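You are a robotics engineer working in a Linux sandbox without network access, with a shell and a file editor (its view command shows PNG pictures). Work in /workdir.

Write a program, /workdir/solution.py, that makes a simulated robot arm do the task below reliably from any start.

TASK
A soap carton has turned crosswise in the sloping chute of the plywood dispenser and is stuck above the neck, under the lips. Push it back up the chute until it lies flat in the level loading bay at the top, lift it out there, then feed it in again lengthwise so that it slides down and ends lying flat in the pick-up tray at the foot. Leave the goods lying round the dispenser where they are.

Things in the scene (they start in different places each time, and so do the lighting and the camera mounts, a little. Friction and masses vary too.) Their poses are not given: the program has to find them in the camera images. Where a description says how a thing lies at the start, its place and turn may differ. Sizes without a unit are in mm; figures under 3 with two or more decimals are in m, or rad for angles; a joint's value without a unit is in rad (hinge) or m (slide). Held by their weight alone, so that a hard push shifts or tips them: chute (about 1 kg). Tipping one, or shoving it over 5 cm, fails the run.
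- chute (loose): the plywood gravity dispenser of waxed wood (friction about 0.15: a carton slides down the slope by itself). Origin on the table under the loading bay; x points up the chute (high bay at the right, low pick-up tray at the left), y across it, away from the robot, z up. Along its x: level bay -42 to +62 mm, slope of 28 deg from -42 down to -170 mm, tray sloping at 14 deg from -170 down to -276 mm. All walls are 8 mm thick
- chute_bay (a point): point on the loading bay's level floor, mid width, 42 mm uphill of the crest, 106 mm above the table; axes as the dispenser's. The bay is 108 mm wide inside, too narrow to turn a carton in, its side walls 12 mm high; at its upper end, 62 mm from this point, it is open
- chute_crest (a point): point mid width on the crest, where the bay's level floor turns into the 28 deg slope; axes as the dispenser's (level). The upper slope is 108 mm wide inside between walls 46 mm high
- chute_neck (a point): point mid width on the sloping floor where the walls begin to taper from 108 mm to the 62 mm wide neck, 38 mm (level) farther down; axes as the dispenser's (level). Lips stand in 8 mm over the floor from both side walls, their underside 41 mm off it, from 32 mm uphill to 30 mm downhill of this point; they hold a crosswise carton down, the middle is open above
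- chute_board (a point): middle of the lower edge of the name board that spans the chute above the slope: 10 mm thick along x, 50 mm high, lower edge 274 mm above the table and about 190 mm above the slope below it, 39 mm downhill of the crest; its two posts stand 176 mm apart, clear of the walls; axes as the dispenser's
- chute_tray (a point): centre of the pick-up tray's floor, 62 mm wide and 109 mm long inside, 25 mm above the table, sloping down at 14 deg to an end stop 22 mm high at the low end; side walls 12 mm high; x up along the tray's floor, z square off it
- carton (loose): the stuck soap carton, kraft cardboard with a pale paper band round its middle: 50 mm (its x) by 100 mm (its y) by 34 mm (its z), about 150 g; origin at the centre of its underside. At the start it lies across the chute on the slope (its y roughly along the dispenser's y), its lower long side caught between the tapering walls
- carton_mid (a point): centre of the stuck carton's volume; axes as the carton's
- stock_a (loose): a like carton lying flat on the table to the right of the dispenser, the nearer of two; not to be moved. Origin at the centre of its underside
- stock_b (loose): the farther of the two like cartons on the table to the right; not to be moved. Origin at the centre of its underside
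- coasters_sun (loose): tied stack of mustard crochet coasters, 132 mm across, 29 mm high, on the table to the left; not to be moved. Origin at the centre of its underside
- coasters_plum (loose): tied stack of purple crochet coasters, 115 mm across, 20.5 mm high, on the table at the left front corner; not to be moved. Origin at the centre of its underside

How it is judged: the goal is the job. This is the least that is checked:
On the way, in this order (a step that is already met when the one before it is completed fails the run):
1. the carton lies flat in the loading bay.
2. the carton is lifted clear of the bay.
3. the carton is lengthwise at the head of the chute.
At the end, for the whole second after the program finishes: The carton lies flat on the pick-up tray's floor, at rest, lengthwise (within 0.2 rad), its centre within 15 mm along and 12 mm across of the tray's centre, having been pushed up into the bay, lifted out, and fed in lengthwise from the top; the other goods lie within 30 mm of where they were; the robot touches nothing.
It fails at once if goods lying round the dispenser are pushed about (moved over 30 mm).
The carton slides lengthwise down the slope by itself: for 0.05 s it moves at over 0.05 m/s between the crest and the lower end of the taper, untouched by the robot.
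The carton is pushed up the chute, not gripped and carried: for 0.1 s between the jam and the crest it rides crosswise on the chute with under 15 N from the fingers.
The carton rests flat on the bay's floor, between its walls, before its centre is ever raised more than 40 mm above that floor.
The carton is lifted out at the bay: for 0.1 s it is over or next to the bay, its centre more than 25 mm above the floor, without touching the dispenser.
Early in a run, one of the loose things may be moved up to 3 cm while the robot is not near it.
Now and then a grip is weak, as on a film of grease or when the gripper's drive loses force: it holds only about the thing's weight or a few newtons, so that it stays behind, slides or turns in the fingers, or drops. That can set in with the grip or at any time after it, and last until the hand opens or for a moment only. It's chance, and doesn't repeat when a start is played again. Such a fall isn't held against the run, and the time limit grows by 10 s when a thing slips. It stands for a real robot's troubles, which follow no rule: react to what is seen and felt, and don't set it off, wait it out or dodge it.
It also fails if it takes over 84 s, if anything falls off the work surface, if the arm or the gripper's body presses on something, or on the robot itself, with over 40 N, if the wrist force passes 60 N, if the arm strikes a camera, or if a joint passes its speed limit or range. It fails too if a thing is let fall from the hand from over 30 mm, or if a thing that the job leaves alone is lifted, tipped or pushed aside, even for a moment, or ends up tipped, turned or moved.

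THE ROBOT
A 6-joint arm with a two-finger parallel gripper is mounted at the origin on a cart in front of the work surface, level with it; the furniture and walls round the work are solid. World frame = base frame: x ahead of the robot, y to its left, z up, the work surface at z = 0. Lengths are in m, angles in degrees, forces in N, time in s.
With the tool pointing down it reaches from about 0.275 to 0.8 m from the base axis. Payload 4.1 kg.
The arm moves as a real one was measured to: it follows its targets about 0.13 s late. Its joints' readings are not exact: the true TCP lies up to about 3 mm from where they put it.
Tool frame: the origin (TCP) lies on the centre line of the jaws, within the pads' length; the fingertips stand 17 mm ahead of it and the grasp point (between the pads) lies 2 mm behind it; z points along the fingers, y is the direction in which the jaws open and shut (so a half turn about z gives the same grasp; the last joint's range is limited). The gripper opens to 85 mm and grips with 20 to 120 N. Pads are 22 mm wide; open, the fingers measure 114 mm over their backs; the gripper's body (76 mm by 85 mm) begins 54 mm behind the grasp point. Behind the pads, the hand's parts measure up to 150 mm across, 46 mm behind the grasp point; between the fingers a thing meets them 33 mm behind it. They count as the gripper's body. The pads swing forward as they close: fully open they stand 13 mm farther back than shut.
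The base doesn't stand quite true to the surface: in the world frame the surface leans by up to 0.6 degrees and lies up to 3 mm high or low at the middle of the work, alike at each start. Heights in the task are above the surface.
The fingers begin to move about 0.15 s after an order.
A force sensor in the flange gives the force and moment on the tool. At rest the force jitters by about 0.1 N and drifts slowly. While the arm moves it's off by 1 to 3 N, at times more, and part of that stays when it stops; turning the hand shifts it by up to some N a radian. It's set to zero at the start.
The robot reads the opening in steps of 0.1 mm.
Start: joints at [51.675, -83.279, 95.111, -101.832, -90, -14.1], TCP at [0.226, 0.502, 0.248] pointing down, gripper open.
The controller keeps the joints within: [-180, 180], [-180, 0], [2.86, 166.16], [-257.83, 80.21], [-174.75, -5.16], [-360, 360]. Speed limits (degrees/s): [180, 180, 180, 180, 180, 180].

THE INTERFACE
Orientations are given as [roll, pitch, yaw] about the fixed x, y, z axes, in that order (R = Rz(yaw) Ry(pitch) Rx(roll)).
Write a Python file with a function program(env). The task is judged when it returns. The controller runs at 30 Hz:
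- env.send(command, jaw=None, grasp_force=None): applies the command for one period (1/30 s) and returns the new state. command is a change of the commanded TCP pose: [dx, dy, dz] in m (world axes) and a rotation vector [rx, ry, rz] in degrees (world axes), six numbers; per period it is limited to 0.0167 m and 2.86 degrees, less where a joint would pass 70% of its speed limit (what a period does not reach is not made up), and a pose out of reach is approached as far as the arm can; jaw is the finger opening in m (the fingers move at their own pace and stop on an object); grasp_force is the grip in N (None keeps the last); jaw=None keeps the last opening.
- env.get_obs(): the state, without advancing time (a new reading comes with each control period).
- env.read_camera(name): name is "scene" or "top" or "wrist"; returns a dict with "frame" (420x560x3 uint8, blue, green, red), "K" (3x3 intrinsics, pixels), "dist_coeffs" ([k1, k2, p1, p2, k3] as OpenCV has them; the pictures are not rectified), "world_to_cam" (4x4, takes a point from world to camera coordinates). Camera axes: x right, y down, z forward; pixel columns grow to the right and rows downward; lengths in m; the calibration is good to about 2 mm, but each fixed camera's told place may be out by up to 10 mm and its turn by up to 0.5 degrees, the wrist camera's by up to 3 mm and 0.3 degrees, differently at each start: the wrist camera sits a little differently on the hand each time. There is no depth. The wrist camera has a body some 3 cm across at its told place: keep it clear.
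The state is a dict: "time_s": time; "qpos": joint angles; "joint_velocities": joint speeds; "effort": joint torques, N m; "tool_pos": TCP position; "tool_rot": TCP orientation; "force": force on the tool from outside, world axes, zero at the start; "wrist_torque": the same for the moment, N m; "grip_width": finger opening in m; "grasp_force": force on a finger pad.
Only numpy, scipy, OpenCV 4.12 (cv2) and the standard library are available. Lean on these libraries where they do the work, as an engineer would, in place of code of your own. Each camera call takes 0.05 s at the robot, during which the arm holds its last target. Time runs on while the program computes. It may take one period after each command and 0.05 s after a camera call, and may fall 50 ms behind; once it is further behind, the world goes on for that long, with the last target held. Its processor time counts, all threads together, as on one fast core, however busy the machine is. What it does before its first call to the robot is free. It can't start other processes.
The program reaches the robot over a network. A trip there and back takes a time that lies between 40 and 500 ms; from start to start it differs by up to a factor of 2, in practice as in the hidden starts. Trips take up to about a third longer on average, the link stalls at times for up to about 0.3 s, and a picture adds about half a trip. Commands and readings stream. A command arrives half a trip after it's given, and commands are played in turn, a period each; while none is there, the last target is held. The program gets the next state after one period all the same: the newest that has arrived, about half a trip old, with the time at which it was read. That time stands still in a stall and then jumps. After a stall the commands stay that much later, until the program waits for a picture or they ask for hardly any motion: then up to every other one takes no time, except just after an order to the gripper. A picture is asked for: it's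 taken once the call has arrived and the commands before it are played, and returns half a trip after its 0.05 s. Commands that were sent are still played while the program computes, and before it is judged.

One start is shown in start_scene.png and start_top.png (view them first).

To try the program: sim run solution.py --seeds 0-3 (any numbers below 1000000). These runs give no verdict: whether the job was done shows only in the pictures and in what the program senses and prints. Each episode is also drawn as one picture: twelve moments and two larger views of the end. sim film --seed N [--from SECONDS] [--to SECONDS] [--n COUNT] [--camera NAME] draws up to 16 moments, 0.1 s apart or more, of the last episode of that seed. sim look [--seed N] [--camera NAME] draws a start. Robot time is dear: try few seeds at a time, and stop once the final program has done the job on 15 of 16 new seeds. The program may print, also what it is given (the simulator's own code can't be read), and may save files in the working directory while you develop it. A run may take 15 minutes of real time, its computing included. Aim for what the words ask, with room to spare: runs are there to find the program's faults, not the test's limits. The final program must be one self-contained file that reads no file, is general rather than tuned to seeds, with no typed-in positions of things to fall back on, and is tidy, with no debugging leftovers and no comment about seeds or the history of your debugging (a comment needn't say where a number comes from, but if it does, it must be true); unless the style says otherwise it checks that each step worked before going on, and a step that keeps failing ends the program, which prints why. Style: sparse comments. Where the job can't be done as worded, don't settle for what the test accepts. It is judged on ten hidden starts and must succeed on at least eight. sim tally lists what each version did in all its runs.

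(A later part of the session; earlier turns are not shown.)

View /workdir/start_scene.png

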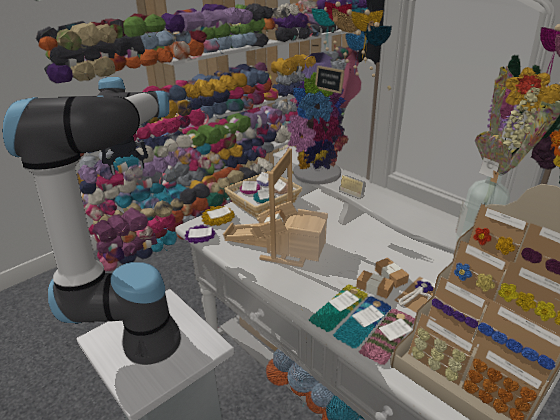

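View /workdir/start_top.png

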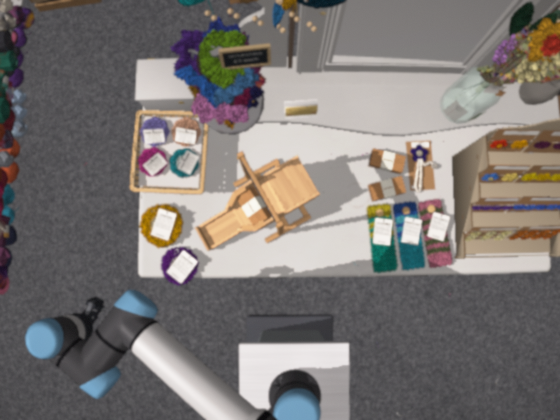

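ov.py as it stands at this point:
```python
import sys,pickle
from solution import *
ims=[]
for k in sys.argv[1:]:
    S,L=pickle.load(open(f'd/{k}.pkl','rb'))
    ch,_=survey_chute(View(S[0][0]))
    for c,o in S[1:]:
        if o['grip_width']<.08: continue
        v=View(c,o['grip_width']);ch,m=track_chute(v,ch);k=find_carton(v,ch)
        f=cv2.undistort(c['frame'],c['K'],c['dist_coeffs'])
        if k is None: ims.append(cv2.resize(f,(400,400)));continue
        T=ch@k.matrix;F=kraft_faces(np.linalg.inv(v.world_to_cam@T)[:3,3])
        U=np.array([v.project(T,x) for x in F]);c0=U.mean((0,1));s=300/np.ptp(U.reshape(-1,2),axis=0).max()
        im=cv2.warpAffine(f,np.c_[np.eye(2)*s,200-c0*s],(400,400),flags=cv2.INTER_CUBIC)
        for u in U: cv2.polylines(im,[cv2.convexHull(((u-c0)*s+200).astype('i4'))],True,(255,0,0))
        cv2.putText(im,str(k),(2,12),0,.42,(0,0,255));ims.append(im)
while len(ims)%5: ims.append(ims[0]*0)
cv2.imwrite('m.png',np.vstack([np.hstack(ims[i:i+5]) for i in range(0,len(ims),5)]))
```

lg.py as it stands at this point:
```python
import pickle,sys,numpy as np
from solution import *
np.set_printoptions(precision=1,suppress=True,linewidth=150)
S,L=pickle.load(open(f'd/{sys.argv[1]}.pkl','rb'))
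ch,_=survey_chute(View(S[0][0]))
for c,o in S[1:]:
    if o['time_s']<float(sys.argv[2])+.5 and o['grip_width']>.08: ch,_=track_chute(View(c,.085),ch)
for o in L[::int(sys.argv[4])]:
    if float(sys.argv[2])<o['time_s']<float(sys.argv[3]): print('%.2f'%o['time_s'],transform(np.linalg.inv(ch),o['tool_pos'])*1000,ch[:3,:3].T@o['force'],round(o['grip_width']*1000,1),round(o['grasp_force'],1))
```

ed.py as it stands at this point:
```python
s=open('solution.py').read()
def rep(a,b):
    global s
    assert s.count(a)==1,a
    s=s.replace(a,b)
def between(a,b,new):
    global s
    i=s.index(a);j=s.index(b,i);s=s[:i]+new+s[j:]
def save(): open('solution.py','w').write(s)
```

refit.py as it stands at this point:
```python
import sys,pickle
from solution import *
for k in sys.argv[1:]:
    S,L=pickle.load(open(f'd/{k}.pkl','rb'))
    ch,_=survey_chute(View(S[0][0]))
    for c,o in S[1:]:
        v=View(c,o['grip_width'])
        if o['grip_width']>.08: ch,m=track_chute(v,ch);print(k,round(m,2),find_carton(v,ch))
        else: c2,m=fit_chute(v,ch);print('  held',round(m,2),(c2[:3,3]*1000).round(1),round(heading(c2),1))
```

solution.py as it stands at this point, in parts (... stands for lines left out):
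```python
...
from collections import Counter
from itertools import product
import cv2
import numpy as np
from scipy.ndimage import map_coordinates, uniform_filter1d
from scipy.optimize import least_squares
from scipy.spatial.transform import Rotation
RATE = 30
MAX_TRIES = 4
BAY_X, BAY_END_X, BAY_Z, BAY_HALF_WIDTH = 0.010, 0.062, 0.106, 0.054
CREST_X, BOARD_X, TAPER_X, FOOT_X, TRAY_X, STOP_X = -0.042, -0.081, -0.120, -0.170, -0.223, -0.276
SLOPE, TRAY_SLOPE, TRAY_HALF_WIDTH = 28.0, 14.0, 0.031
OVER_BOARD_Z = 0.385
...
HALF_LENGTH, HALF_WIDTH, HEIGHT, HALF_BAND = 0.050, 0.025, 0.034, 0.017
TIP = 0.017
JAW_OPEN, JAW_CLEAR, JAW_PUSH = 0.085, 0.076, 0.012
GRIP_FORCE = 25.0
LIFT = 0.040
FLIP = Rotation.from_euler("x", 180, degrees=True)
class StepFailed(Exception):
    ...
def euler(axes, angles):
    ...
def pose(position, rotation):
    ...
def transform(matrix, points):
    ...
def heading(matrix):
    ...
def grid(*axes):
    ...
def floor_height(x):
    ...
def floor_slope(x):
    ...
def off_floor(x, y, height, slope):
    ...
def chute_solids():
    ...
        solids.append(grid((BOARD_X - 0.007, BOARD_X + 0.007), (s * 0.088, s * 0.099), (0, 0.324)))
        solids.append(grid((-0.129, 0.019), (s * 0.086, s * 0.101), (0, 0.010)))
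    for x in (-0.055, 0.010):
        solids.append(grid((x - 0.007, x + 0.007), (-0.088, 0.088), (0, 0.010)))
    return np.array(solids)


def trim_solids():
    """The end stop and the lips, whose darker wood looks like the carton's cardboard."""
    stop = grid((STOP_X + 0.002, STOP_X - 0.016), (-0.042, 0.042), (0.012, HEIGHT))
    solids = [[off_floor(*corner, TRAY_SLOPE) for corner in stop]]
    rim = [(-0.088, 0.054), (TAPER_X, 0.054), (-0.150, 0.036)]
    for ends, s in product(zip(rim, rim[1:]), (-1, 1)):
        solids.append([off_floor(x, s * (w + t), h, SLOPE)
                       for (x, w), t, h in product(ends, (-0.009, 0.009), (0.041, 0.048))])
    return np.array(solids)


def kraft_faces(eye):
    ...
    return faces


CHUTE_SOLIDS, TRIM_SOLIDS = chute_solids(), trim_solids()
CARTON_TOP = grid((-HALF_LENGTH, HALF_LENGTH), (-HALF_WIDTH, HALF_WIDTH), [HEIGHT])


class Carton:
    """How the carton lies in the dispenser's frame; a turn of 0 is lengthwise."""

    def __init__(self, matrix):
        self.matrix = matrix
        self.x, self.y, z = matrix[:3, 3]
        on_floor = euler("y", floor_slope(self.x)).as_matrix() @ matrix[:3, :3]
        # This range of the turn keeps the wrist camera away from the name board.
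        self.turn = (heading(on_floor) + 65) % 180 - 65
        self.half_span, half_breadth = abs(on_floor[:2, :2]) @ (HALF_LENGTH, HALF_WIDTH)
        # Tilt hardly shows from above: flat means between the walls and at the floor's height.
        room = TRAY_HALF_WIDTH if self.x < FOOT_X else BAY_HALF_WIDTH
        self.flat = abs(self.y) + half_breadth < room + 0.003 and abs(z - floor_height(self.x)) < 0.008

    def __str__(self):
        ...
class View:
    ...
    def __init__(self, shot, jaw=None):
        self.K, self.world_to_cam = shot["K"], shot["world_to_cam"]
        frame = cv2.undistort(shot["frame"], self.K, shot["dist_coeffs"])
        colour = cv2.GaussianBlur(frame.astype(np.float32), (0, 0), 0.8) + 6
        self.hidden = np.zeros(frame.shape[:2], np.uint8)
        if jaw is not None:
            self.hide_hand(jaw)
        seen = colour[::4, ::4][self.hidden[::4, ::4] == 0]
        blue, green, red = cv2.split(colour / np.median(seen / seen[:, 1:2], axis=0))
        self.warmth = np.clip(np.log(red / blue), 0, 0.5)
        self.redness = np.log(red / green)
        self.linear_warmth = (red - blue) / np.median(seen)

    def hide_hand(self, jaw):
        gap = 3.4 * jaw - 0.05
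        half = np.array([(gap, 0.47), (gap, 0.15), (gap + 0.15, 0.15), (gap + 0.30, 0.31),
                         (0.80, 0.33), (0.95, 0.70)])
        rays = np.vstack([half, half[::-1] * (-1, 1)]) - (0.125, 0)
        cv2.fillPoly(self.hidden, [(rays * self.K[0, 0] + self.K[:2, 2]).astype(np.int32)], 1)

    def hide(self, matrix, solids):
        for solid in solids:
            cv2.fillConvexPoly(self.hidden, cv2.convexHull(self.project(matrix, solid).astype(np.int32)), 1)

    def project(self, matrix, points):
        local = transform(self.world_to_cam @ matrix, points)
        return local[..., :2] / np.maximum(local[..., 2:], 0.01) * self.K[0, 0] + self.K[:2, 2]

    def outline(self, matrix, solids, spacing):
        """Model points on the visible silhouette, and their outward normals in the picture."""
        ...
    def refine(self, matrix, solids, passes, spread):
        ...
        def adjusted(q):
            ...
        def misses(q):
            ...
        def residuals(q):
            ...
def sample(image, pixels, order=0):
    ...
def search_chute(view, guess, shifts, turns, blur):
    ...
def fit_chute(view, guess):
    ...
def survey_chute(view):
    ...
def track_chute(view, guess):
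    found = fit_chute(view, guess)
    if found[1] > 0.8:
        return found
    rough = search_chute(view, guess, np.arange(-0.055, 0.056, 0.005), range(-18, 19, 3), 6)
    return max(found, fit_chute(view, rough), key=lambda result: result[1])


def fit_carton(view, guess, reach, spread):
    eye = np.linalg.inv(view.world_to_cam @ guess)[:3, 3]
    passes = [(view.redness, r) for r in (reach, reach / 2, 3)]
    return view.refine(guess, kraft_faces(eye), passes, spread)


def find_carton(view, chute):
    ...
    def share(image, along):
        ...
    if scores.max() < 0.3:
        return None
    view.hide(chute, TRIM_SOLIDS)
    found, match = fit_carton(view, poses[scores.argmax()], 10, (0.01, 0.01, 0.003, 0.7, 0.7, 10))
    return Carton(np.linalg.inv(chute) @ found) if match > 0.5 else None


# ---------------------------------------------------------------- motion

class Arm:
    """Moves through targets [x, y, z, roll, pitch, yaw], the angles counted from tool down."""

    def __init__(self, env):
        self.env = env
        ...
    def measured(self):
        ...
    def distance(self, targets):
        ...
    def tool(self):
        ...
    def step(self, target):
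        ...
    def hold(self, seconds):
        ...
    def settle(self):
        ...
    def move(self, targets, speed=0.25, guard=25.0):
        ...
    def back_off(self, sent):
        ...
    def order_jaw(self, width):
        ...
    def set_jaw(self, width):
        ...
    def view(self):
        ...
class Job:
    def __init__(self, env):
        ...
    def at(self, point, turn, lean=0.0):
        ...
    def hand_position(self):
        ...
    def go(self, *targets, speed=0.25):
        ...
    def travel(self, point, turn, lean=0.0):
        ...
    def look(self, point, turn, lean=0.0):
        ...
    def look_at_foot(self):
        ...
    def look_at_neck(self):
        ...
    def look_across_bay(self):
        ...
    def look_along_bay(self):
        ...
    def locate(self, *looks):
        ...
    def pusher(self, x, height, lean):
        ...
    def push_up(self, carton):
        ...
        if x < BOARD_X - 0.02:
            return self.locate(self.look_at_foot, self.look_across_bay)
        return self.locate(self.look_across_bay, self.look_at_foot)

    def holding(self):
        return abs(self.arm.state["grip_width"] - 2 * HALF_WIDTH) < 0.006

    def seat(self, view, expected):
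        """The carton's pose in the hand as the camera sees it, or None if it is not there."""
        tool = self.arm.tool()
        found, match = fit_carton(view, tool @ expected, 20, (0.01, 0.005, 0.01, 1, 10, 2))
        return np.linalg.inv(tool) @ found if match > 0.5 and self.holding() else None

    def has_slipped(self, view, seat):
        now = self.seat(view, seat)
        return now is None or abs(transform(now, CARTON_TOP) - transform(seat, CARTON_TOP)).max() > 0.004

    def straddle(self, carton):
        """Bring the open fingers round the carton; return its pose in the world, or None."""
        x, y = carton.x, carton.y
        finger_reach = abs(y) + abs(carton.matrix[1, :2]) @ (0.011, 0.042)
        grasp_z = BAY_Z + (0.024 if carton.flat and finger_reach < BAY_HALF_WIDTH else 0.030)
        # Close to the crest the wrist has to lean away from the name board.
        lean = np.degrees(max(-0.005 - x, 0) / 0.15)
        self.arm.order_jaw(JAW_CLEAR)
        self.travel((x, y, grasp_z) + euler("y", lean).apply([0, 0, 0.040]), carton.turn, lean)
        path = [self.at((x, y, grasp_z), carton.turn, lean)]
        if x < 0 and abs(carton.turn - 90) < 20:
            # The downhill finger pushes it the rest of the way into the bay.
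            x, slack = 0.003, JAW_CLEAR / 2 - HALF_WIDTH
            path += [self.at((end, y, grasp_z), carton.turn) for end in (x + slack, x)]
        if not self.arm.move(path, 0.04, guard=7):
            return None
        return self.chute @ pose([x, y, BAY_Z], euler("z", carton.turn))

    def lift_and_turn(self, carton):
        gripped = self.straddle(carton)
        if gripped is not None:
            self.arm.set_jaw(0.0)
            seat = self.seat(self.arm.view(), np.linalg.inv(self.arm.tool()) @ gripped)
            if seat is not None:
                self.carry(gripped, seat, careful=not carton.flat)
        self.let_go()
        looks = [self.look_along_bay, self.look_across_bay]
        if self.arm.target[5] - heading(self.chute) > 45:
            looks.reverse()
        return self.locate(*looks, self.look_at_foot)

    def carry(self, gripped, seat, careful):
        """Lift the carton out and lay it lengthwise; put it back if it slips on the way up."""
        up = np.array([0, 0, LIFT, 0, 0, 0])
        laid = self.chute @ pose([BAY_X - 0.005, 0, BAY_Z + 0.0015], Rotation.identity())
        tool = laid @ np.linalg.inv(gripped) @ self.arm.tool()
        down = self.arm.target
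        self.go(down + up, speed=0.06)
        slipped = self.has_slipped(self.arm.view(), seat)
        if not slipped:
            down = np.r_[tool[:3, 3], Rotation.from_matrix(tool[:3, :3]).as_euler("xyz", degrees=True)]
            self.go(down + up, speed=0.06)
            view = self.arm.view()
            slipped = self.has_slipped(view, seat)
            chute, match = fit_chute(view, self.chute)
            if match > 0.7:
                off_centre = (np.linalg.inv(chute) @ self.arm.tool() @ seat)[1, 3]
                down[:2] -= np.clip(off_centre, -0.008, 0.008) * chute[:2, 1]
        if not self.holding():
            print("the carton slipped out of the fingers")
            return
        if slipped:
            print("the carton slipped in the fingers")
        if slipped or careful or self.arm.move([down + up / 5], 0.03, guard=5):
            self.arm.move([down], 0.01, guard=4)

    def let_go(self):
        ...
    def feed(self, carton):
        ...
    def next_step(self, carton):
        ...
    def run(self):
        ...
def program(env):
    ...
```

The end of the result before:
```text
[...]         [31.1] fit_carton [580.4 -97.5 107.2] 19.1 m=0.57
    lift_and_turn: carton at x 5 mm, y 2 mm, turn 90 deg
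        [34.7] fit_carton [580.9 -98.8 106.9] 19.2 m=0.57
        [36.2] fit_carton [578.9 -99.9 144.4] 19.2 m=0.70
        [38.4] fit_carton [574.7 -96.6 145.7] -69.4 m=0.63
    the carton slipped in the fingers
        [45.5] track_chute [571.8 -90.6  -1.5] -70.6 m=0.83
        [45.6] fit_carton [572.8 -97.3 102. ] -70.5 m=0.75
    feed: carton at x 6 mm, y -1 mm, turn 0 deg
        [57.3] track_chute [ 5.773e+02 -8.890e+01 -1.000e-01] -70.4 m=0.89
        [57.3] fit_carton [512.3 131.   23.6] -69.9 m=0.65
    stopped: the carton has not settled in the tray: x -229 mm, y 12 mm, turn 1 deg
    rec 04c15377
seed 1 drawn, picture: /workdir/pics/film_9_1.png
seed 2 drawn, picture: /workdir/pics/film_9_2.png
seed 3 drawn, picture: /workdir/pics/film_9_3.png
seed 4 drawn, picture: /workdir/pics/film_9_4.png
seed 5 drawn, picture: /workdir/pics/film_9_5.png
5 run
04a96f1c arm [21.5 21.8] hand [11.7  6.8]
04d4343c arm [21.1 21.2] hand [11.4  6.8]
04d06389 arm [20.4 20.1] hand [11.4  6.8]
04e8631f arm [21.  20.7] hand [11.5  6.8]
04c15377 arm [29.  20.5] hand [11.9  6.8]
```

```bash
cd /workdir; python3 ov.py 04e55653 04d4343c 04d06389 04c15377; python3 - <<'E'
import pickle
from solution import *
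rows=[]
g=lambda x:cv2.applyColorMap(np.clip(x*255,0,255).astype('u1'),cv2.COLORMAP_TURBO)
for k,i in(('04d06389',6),('04d06389',8),('04c15377',4),('04c15377',-1)):
    S,L=pickle.load(open(f'd/{k}.pkl','rb'));c,o=S[i];v=View(c,o['grip_width']);f=cv2.GaussianBlur(c['frame'].astype('f4'),(0,0),.8)+6
    rows.append(np.hstack([c['frame'],g(v.redness*2+.2),g(np.log(f[...,2]/f[...,0]))]))
cv2.imwrite('m2.png',np.vstack(rows))
E
python3 lg.py 04c15377 9 12 3
```

View /workdir/m.png

View /workdir/m2.png

```text
9.02 [-163.     0.    85.5] [-2.7 -2.1 -2.4] 12.0 0.0
9.12 [-159.2    0.    87.6] [-3.4 -0.9 -1.8] 12.0 0.0
9.22 [-156.1    0.    89.4] [-3.2 -1.7 -3.5] 12.0 0.5
9.32 [-152.3   -0.    91.4] [-2.9 -0.3 -2.5] 12.0 0.5
9.42 [-149.1   -0.    93.2] [-3.5 -1.  -3.5] 12.0 0.5
9.52 [-145.6   -0.    95.2] [-2.  -1.7 -3.5] 12.0 0.5
9.62 [-141.8   -0.    97.2] [-2.9 -0.5 -3.1] 12.0 0.5
9.72 [-138.5   -0.    98.8] [-3.  -0.2 -3.7] 12.0 0.5
9.82 [-134.9    0.   100.6] [-3.3 -2.  -3.9] 12.0 0.5
9.92 [-131.3   -0.   102.3] [-3.3 -0.8 -3.8] 12.0 0.5
10.02 [-127.7    0.   104. ] [-2.4 -1.3 -3.2] 12.0 0.5
10.12 [-124.1    0.   105.7] [-3.2 -0.4 -4. ] 12.0 0.5
10.22 [-120.5    0.   107.5] [-2.7 -0.6 -4. ] 12.0 0.5
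10.32 [-116.6    0.   109.3] [-3.4 -0.9 -3.7] 12.0 0.5
10.42 [-113.3    0.   110.9] [-4.  -1.  -4.3] 12.0 0.5
10.53 [-109.4    0.   112.8] [-3.5 -2.4 -4. ] 12.0 0.5
10.62 [-105.7    0.   114.5] [-4.  -0.9 -4.8] 12.0 0.5
10.72 [-102.4    0.1  116.1] [-2.9 -0.8 -4.3] 12.0 0.5
10.82 [-98.8   0.1 117.9] [-4.3 -0.5 -4.1] 12.0 0.6
10.92 [-95.2   0.1 119.6] [-4.2 -1.9 -2.9] 12.0 0.6
11.02 [-91.6   0.1 121.4] [-4.1 -2.  -2.6] 12.0 0.6
11.12 [-87.7   0.1 123.3] [-3.7 -1.  -4.3] 12.0 0.5
11.22 [-84.4   0.1 124.9] [-1.8 -1.  -4.6] 12.0 0.0
11.32 [-80.7   0.1 126.6] [-3.3 -0.5 -5. ] 12.0 0.2
11.42 [-77.1   0.1 128.3] [-3.7 -0.8 -4.4] 12.0 0.2
11.53 [-73.4   0.1 130.1] [-3.4 -1.7 -5.6] 12.0 0.2
11.62 [-70.8   0.1 131.3] [-2.9 -0.9 -4.2] 12.0 0.2
11.72 [-69.3   0.  131.9] [-3.1 -1.9 -4.8] 12.0 0.2
11.82 [-68.8  -0.  132.2] [-2.7 -2.6 -5.1] 12.0 0.2
11.92 [-68.7   0.  132.3] [-2.5 -2.4 -5.2] 12.0 0.2
```

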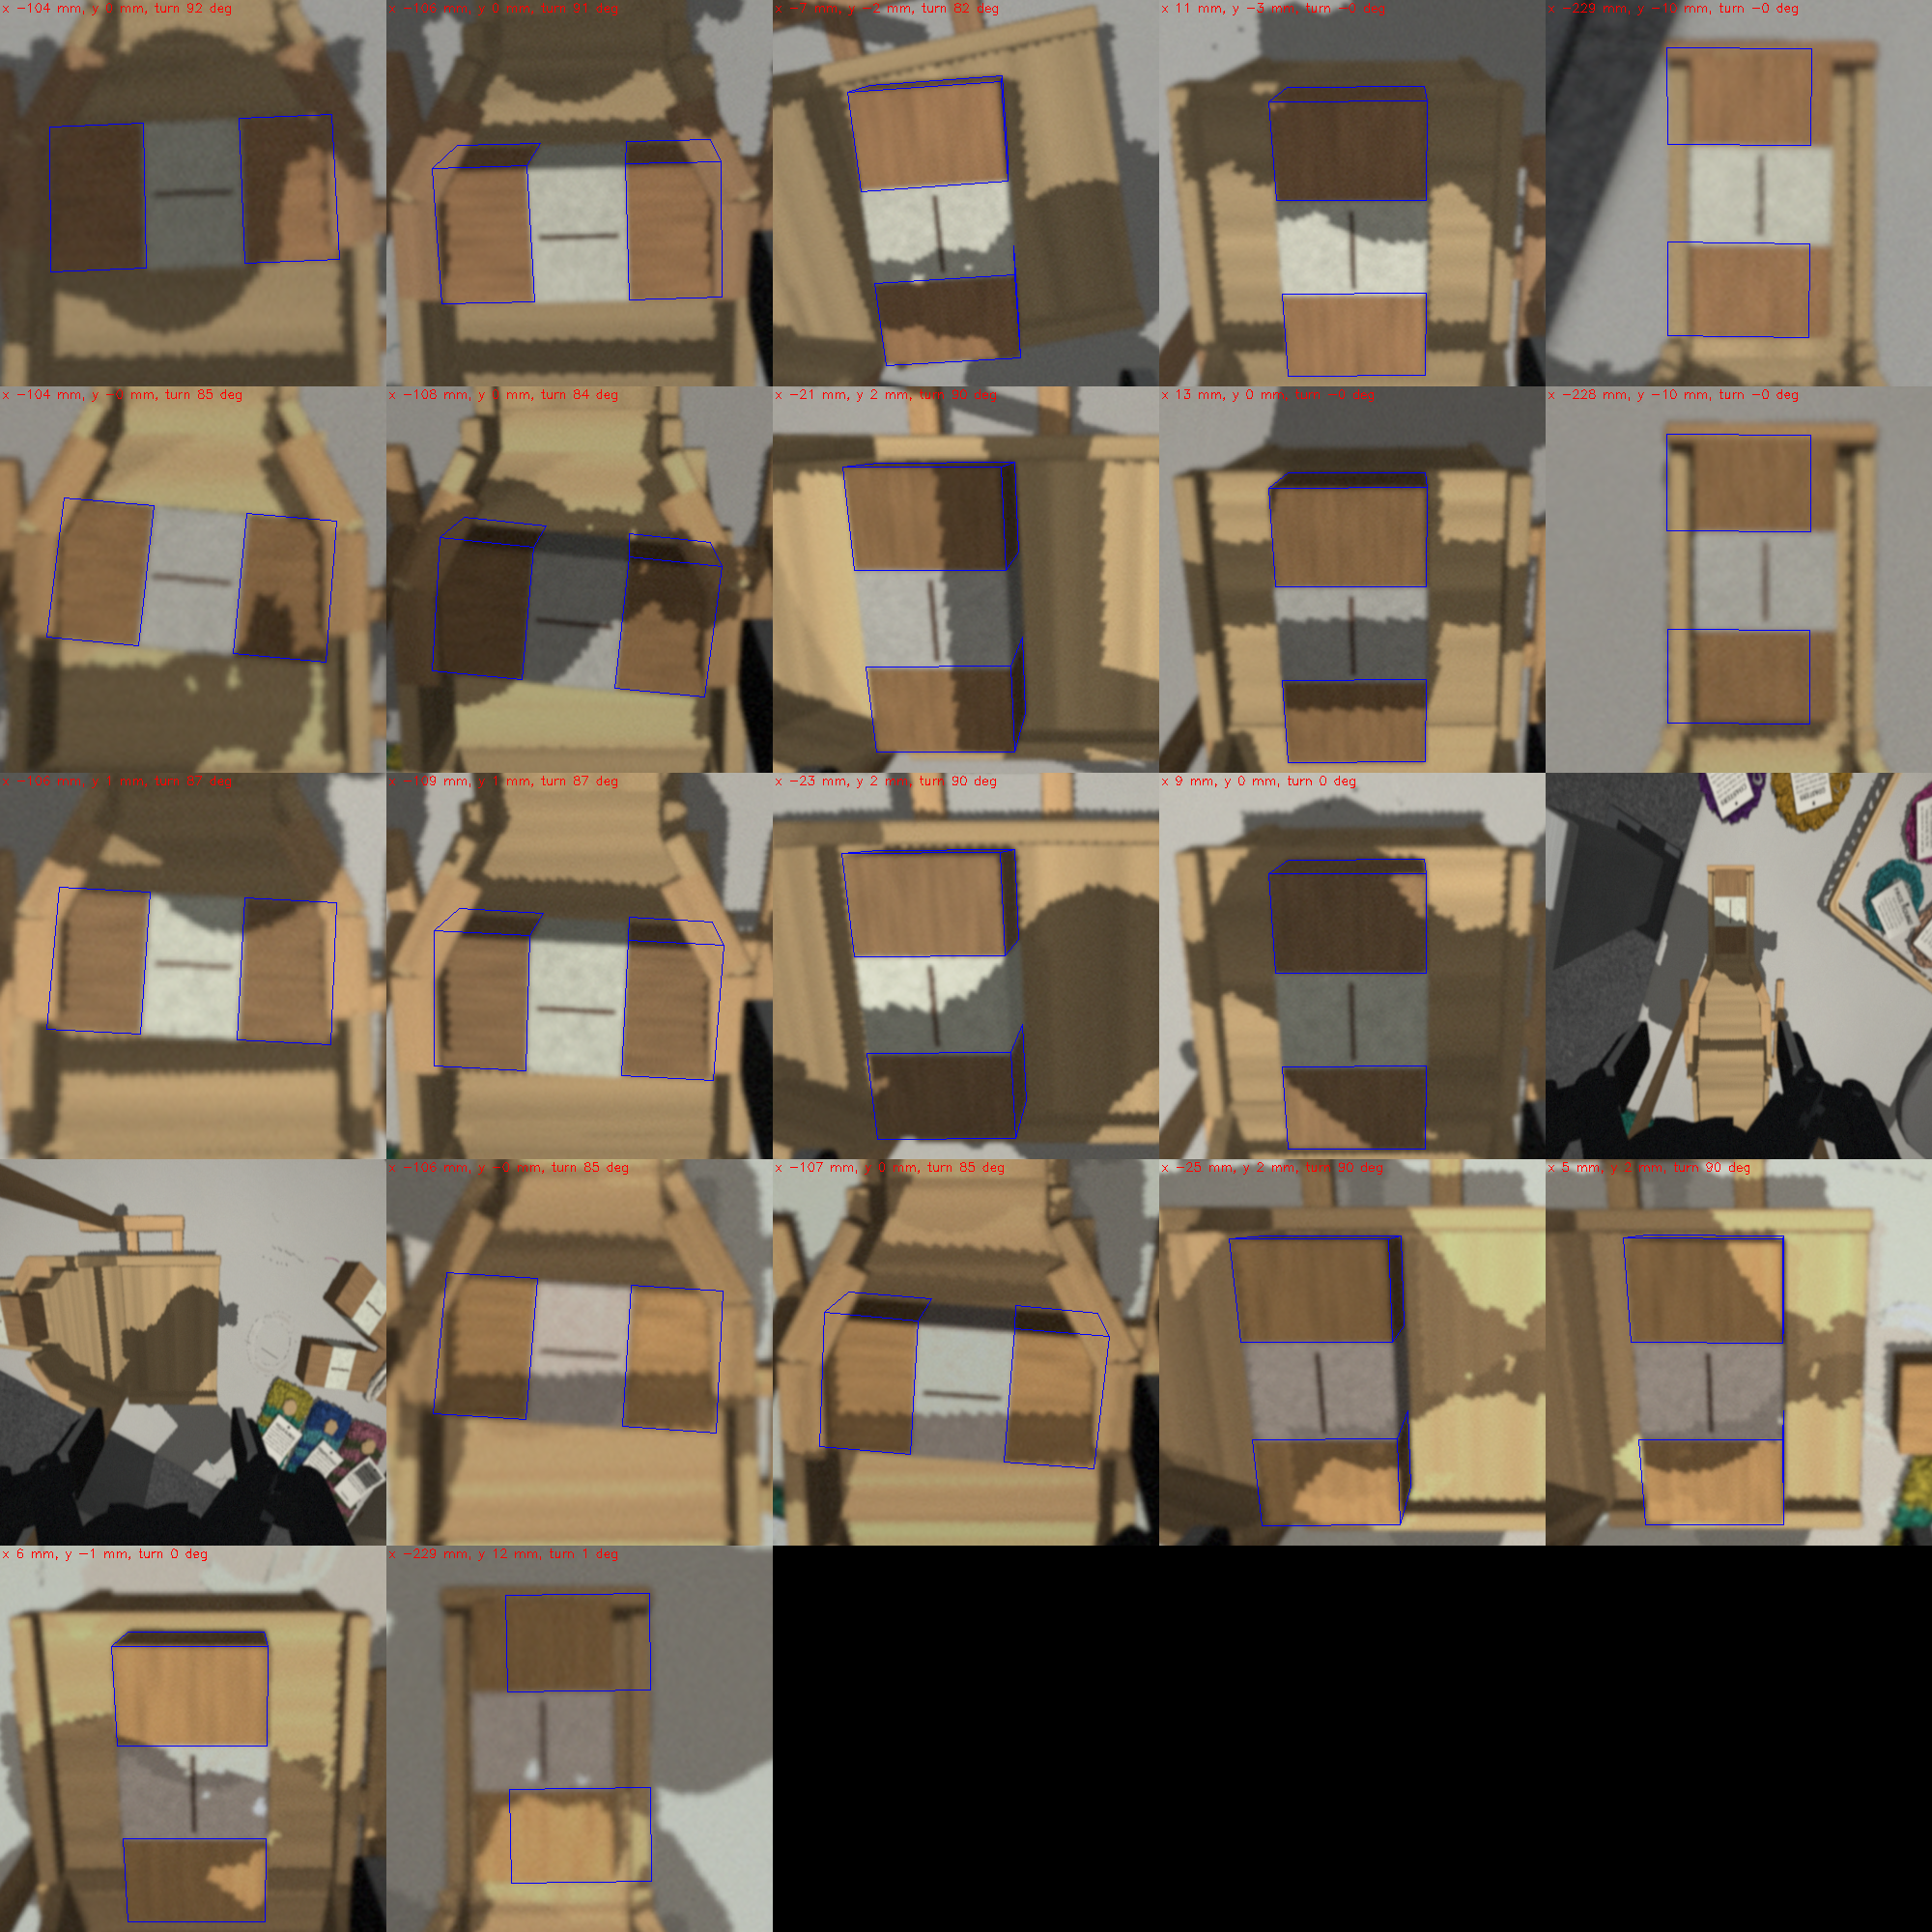

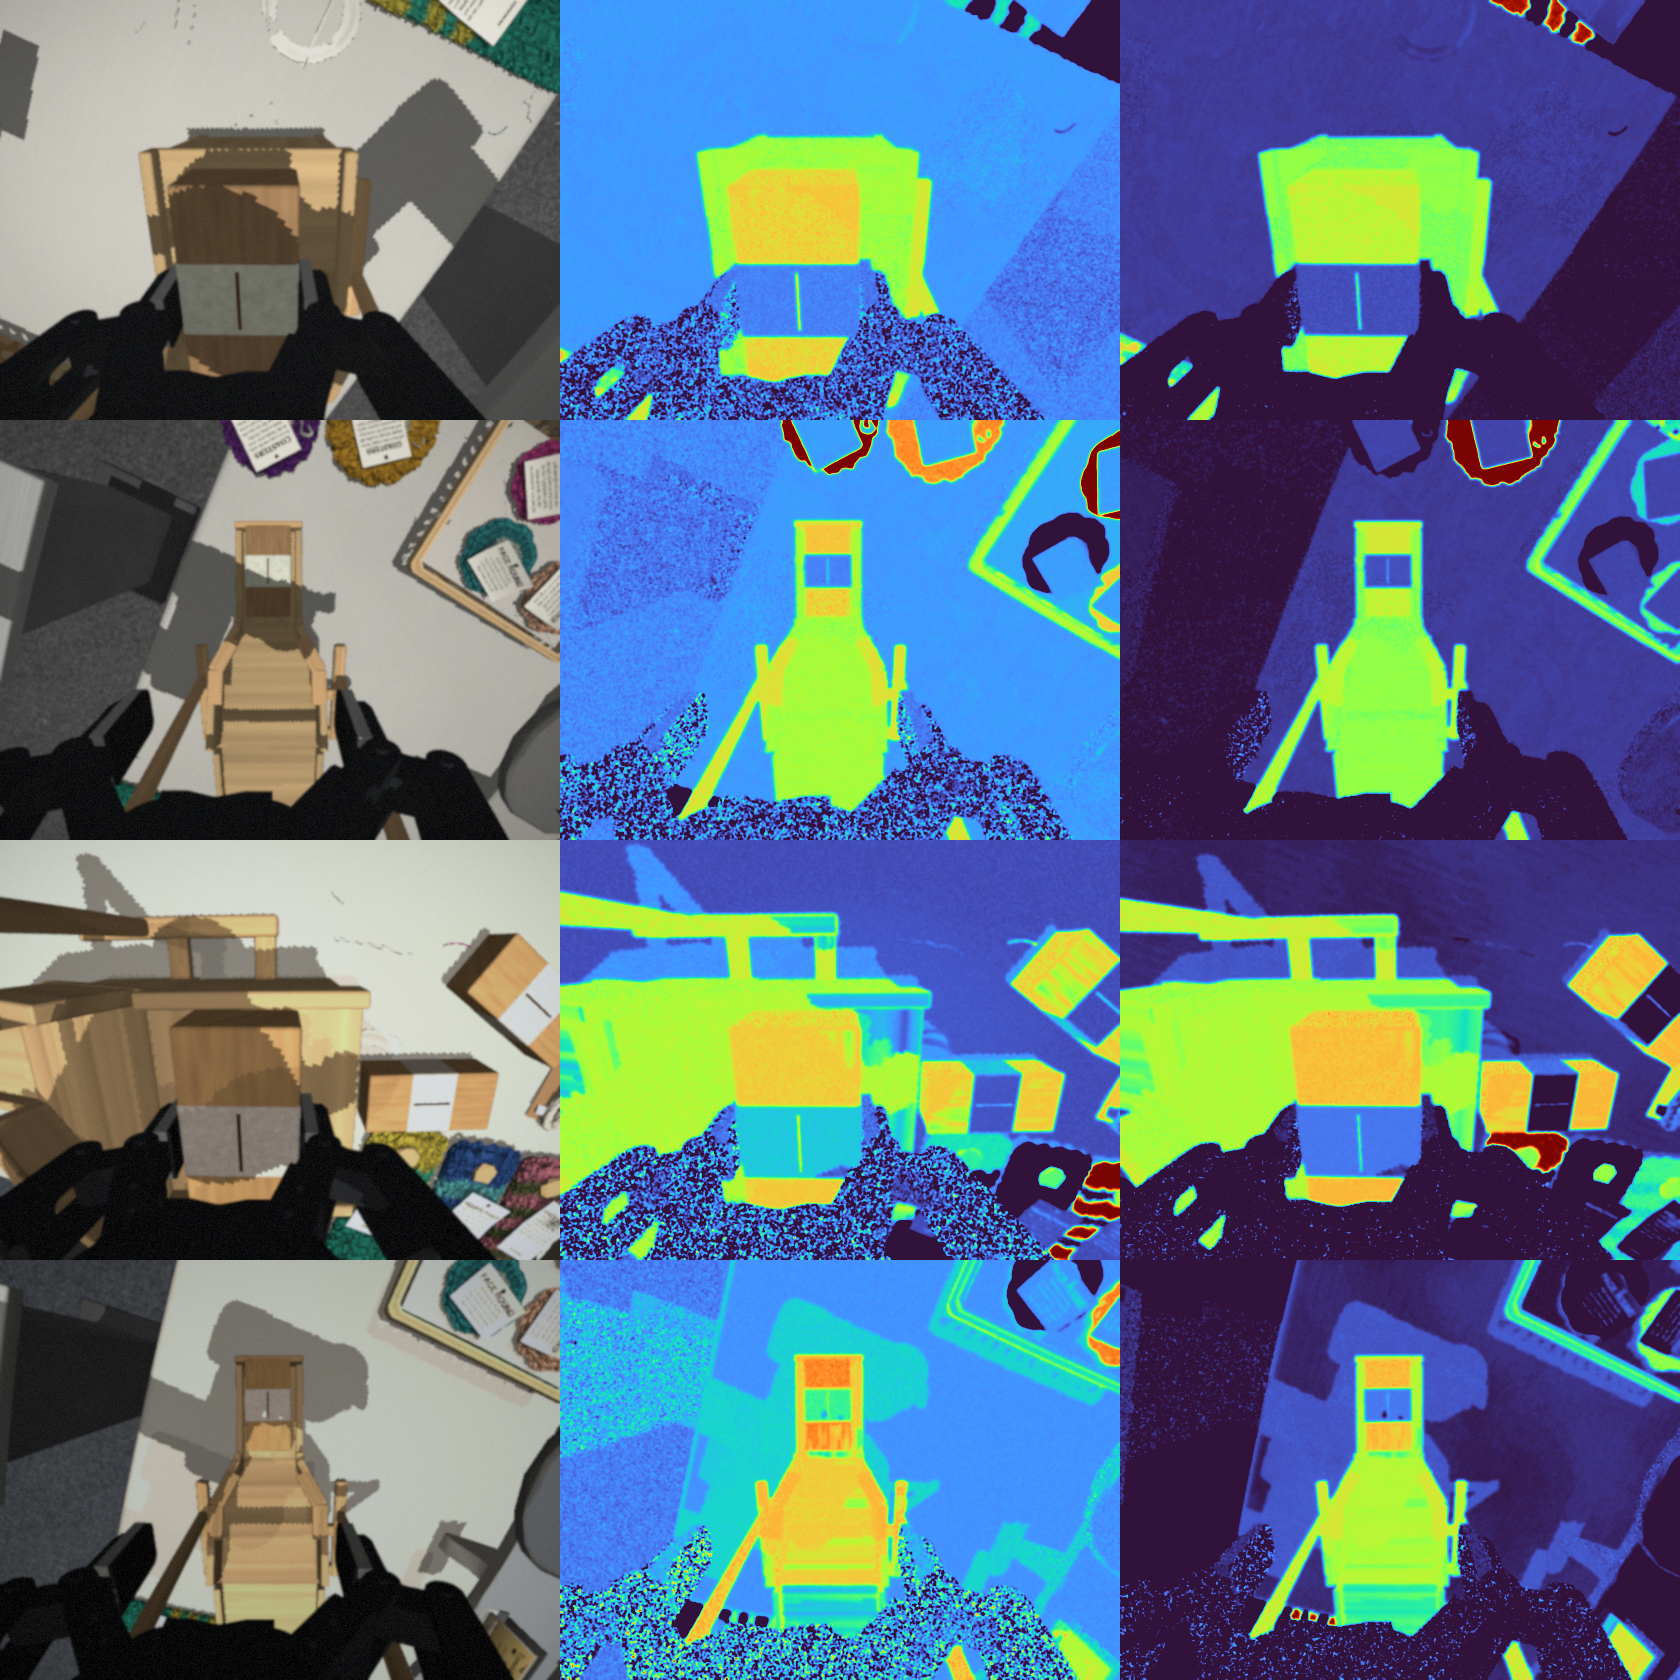

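```bash
cd /workdir; python3 - <<'E'
from ed import *
between('def trim_solids','class Carton','''def band_faces(eye):
    """The faces of the carton's paper band that are turned towards a point in its frame."""
    faces = [grid((-HALF_BAND, HALF_BAND), (-HALF_WIDTH, HALF_WIDTH), [HEIGHT])]
    if abs(eye[1]) > HALF_WIDTH:
        faces.append(grid((-HALF_BAND, HALF_BAND), [np.sign(eye[1]) * HALF_WIDTH], (0, HEIGHT)))
    return faces


CHUTE_SOLIDS = chute_solids()


''')
rep('self.x, self.y, z = matrix[:3, 3]','self.x, self.y = matrix[:2, 3]')
rep("flat means between the walls and at the floor's height.","a carton that fits between the walls counts as flat.")
rep(' + 0.003 and abs(z - floor_height(self.x)) < 0.008',' + 0.004')
between('    def hide(self, matrix','    def project','')
between('def fit_carton','# ---------------------------------------------------------------- motion','''def fit_carton(view, guess):
    eye = np.linalg.inv(view.world_to_cam @ guess)[:3, 3]
    passes = [(-view.warmth, reach) for reach in (12, 6, 3)]
    return view.refine(guess, band_faces(eye), passes, (0.01, 0.01, 0.0005, 0.3, 0.3, 10))


def find_carton(view, chute):
    """Search the chute's floor for a pale band between two cardboard ends."""
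    x, y, turn = grid(np.arange(-0.235, 0.06, 0.005), np.arange(-0.03, 0.031, 0.005), np.arange(0, 180, 7.5)).T
    poses = chute @ pose(np.c_[x, y, floor_height(x)], euler("zy", np.c_[turn, -floor_slope(x)]))
    brown = np.clip((view.warmth - 0.15) / 0.25, 0, 1)

    def share(image, along):
        marks = grid(along, (-0.022, -0.010, 0.010, 0.022), [HEIGHT])
        return sample(image * (1 - view.hidden), view.project(poses, marks)).mean(axis=1)

    scores = share(1 - brown, (-0.013, 0.013)) * share(brown, (0.021, 0.044)) * share(brown, (-0.021, -0.044))
    if scores.max() < 0.5:
        return None
    found, match = fit_carton(view, poses[scores.argmax()])
    return Carton(np.linalg.inv(chute) @ found) if match > 0.6 else None


def edge_shift(view, channel, matrix, marks, axis, reach):
    """How far along one of its axes the carton's edges at marks lie from where they are expected."""
    direction = np.eye(3)[axis]
    outward = 0.001 * np.sign(marks[:, [axis]]) * direction
    shifts = np.arange(-reach, reach, 0.00025)
    moved = marks + shifts[:, None, None] * direction
    inner, outer = (sample(channel, view.project(matrix, moved + s * outward), 1) for s in (-1, 1))
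    contrast = (inner - outer).mean(axis=1)
    return shifts[contrast.argmax()] if contrast.max() > 0.03 else np.nan


def band_shifts(view, held):
    return np.array([edge_shift(view, -view.warmth, held, grid([x], np.linspace(-0.015, 0.015, 12), [HEIGHT]), 0, 0.015)
                     for x in (-HALF_BAND, HALF_BAND)])


def side_shift(view, held):
    marks = grid(np.linspace(0.024, 0.046, 20), (-HALF_WIDTH, HALF_WIDTH), [HEIGHT])
    return np.nan_to_num(edge_shift(view, view.redness, held, marks, 1, 0.006))


''')
rep('self.redness = np.log(red / green)','self.redness = np.log(red * red / (green * blue))')
between('    def seat(self','    def straddle','')
between('            seat = self.seat(self.arm.view()','        self.let_go()','''            if self.holding():
                self.carry(np.linalg.inv(self.arm.tool()) @ gripped, careful=not carton.flat)
''')
between('    def carry(self','        if not self.holding():\n            print','''    def off_centre(self, view, held):
        """How far the held carton hangs from the chute's middle, as a vector in the world."""
        chute, match = fit_chute(view, self.chute)
        if match < 0.6:
            return np.zeros(3)
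        return transform(np.linalg.inv(chute) @ held, [0, side_shift(view, held), 0])[1] * chute[:3, 1]

    def carry(self, seat, careful):
        """Lift the carton out and lay it lengthwise; put it back if it slips on the way up."""
        def has_slipped(view):
            moved = abs(band_shifts(view, self.arm.tool() @ seat) - band_at_grip)
            return not (self.holding() and np.all(moved < 0.002))

        band_at_grip = band_shifts(self.arm.view(), self.arm.tool() @ seat)
        down, up = self.arm.target, np.array([0, 0, LIFT, 0, 0, 0])
        self.go(down + up, speed=0.06)
        slipped = has_slipped(self.arm.view())
        if not slipped:
            laid = self.chute @ pose([BAY_X - 0.005, 0, BAY_Z + 0.0015], Rotation.identity())
            tool = laid @ np.linalg.inv(seat)
            down = np.r_[tool[:3, 3], Rotation.from_matrix(tool[:3, :3]).as_euler("xyz", degrees=True)]
            self.go(down + up, speed=0.06)
            view = self.arm.view()
            slipped = has_slipped(view)
            down[:3] -= self.off_centre(view, self.arm.tool() @ seat)
''')
save()
E
cat > refit.py <<'E'
import sys,pickle,solution
from solution import *
np.set_printoptions(precision=1,suppress=True)
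_f=fit_carton;M=[0]
def g(*a): r=_f(*a);M[0]=r[1];return r
solution.fit_carton=g
for k in sys.argv[1:]:
    S,L=pickle.load(open(f'd/{k}.pkl','rb'))
    ch,_=survey_chute(View(S[0][0]))
    for c,o in S[1:]:
        v=View(c,o['grip_width']);M[0]=0
        if o['grip_width']>.08:
            ch,m=track_chute(v,ch);K=find_carton(v,ch);print(k,round(m,2),K,K and K.flat,round(M[0],2),end=' ');M[0]=0
            if K:
                cv2.fillConvexPoly(v.warmth,cv2.convexHull(v.project(ch@K.matrix,grid((-.03,.03),(-.028,.028),(0,.034))).astype('i4')),.5)
                print('| erased:',find_carton(v,ch),round(M[0],2),end='')
            print()
        else:
            T=pose(o['tool_pos']-[0,0,.024],euler('xyz',o['tool_rot'])*FLIP);print('  held',round(fit_chute(v,ch)[1],2),band_shifts(v,T)*1000,round(side_shift(v,T)*1000,1))
E
python3 refit.py $(ls d | grep ^0 | cut -d. -f1)
```

```text
04a4370f 0.88 x -105 mm, y -0 mm, turn 83 deg True 1.0 | erased: None 0
04a4370f 0.87 x -105 mm, y -0 mm, turn 83 deg True 1.0 | erased: None 0
04a4370f 0.95 x -24 mm, y 4 mm, turn 92 deg True 0.95 | erased: None 0
  held 0.82 [-2.2 -0.2] -1.5
  held 0.83 [-2.2 -0.2] -1.5
  held 0.92 [-2.5 -0.5] -1.0
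04a4370f 0.95 x 9 mm, y -2 mm, turn -0 deg True 1.0 | erased: None 0
04a4370f 0.9 x -226 mm, y -3 mm, turn -0 deg True 1.0 | erased: None 0
04a96f1c 0.98 x -104 mm, y 0 mm, turn 89 deg True 1.0 | erased: None 0
04a96f1c 0.89 x -104 mm, y -0 mm, turn 89 deg True 1.0 | erased: None 0
04a96f1c 0.99 x -22 mm, y 1 mm, turn 92 deg True 0.98 | erased: None 0
  held 0.83 [-0.5  1. ] 0.5
  held 0.89 [-0.5  1. ] 0.5
  held 0.98 [-0.5  1. ] 0.5
04a96f1c 0.94 x 10 mm, y 0 mm, turn -1 deg True 1.0 | erased: None 0
04a96f1c 0.96 x -228 mm, y -2 mm, turn -0 deg True 1.0 | erased: None 0
04c15377 0.88 x -105 mm, y -0 mm, turn 86 deg True 1.0 | erased: None 0
04c15377 0.85 x -104 mm, y -0 mm, turn 85 deg True 1.0 | erased: None 0
04c15377 0.97 x -24 mm, y 2 mm, turn 91 deg True 1.0 | erased: None 0
  held 0.81 [-2.  -0.2] -2.5
  held 0.87 [-1.7 -0.2] -2.2
04c15377 0.97 x 5 mm, y 2 mm, turn 90 deg True 0.99 | erased: None 0
  held 0.82 [-2.5 -1. ] -2.5
  held 0.84 [-2.5 -1. ] -2.5
  held 0.87 [-2.5 -1.2] 5.8
04c15377 0.83 x 8 mm, y -2 mm, turn -0 deg True 1.0 | erased: None 0
04c15377 0.89 x -228 mm, y -1 mm, turn 0 deg True 1.0 | erased: None 0
04d06389 0.98 x -104 mm, y 0 mm, turn 87 deg True 1.0 | erased: None 0
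04d06389 0.92 x -105 mm, y -0 mm, turn 86 deg True 0.95 | erased: None 0
04d06389 0.99 x -22 mm, y 2 mm, turn 92 deg True 0.89 | erased: None 0
  held 0.84 [-1.2  0.5] -2.0
  held 0.86 [-1.2  0.8] -1.5
  held 0.91 [-1.2  0.8] -1.7
04d06389 0.84 x 10 mm, y -0 mm, turn 1 deg True 1.0 | erased: None 0
04d06389 0.97 x -228 mm, y 0 mm, turn 1 deg True 1.0 | erased: None 0
04d06389 0.99 None None 0 
04d4343c 0.93 x -104 mm, y -0 mm, turn 84 deg True 1.0 | erased: None 0
04d4343c 0.82 x -105 mm, y -0 mm, turn 83 deg True 1.0 | erased: None 0
04d4343c 0.97 x -21 mm, y 3 mm, turn 92 deg True 0.9 | erased: None 0
  held 0.78 [-1.5  0.3] -2.0
  held 0.9 [-1.2  0.3] -2.0
  held 0.98 [-1.5  0.3] -1.7
04d4343c 0.95 x 13 mm, y -0 mm, turn -0 deg True 1.0 | erased: None 0
04d4343c 0.96 x -227 mm, y -2 mm, turn 0 deg True 1.0 | erased: None 0
04e55653 0.98 x -104 mm, y 0 mm, turn 92 deg True 1.0 | erased: None 0
04e55653 0.93 x -104 mm, y -0 mm, turn 91 deg True 1.0 | erased: None 0
04e55653 0.96 x -6 mm, y -1 mm, turn 83 deg True 0.93 | erased: None 0
  held 0.86 [-0.5  1. ] -2.5
  held 0.94 [-0.2  1. ] -2.5
  held 0.98 [-0.2  1. ] -2.5
04e55653 0.96 x 12 mm, y -3 mm, turn -0 deg True 1.0 | erased: None 0
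04e55653 0.97 x -228 mm, y -3 mm, turn 0 deg True 1.0 | erased: None 0
04e8631f 0.91 x -105 mm, y -0 mm, turn 87 deg True 1.0 | erased: None 0
04e8631f 0.88 x -105 mm, y -0 mm, turn 86 deg True 1.0 | erased: None 0
04e8631f 0.97 x -22 mm, y 2 mm, turn 92 deg True 0.9 | erased: None 0
  held 0.8 [-0.5  1.5] -1.5
  held 0.86 [-0.5  1.5] -1.5
  held 0.91 [-0.5  1.5] -1.2
04e8631f 0.82 x 11 mm, y -0 mm, turn 0 deg True 1.0 | erased: None 0
04e8631f 0.91 x -228 mm, y -1 mm, turn -0 deg True 1.0 | erased: None 0
```

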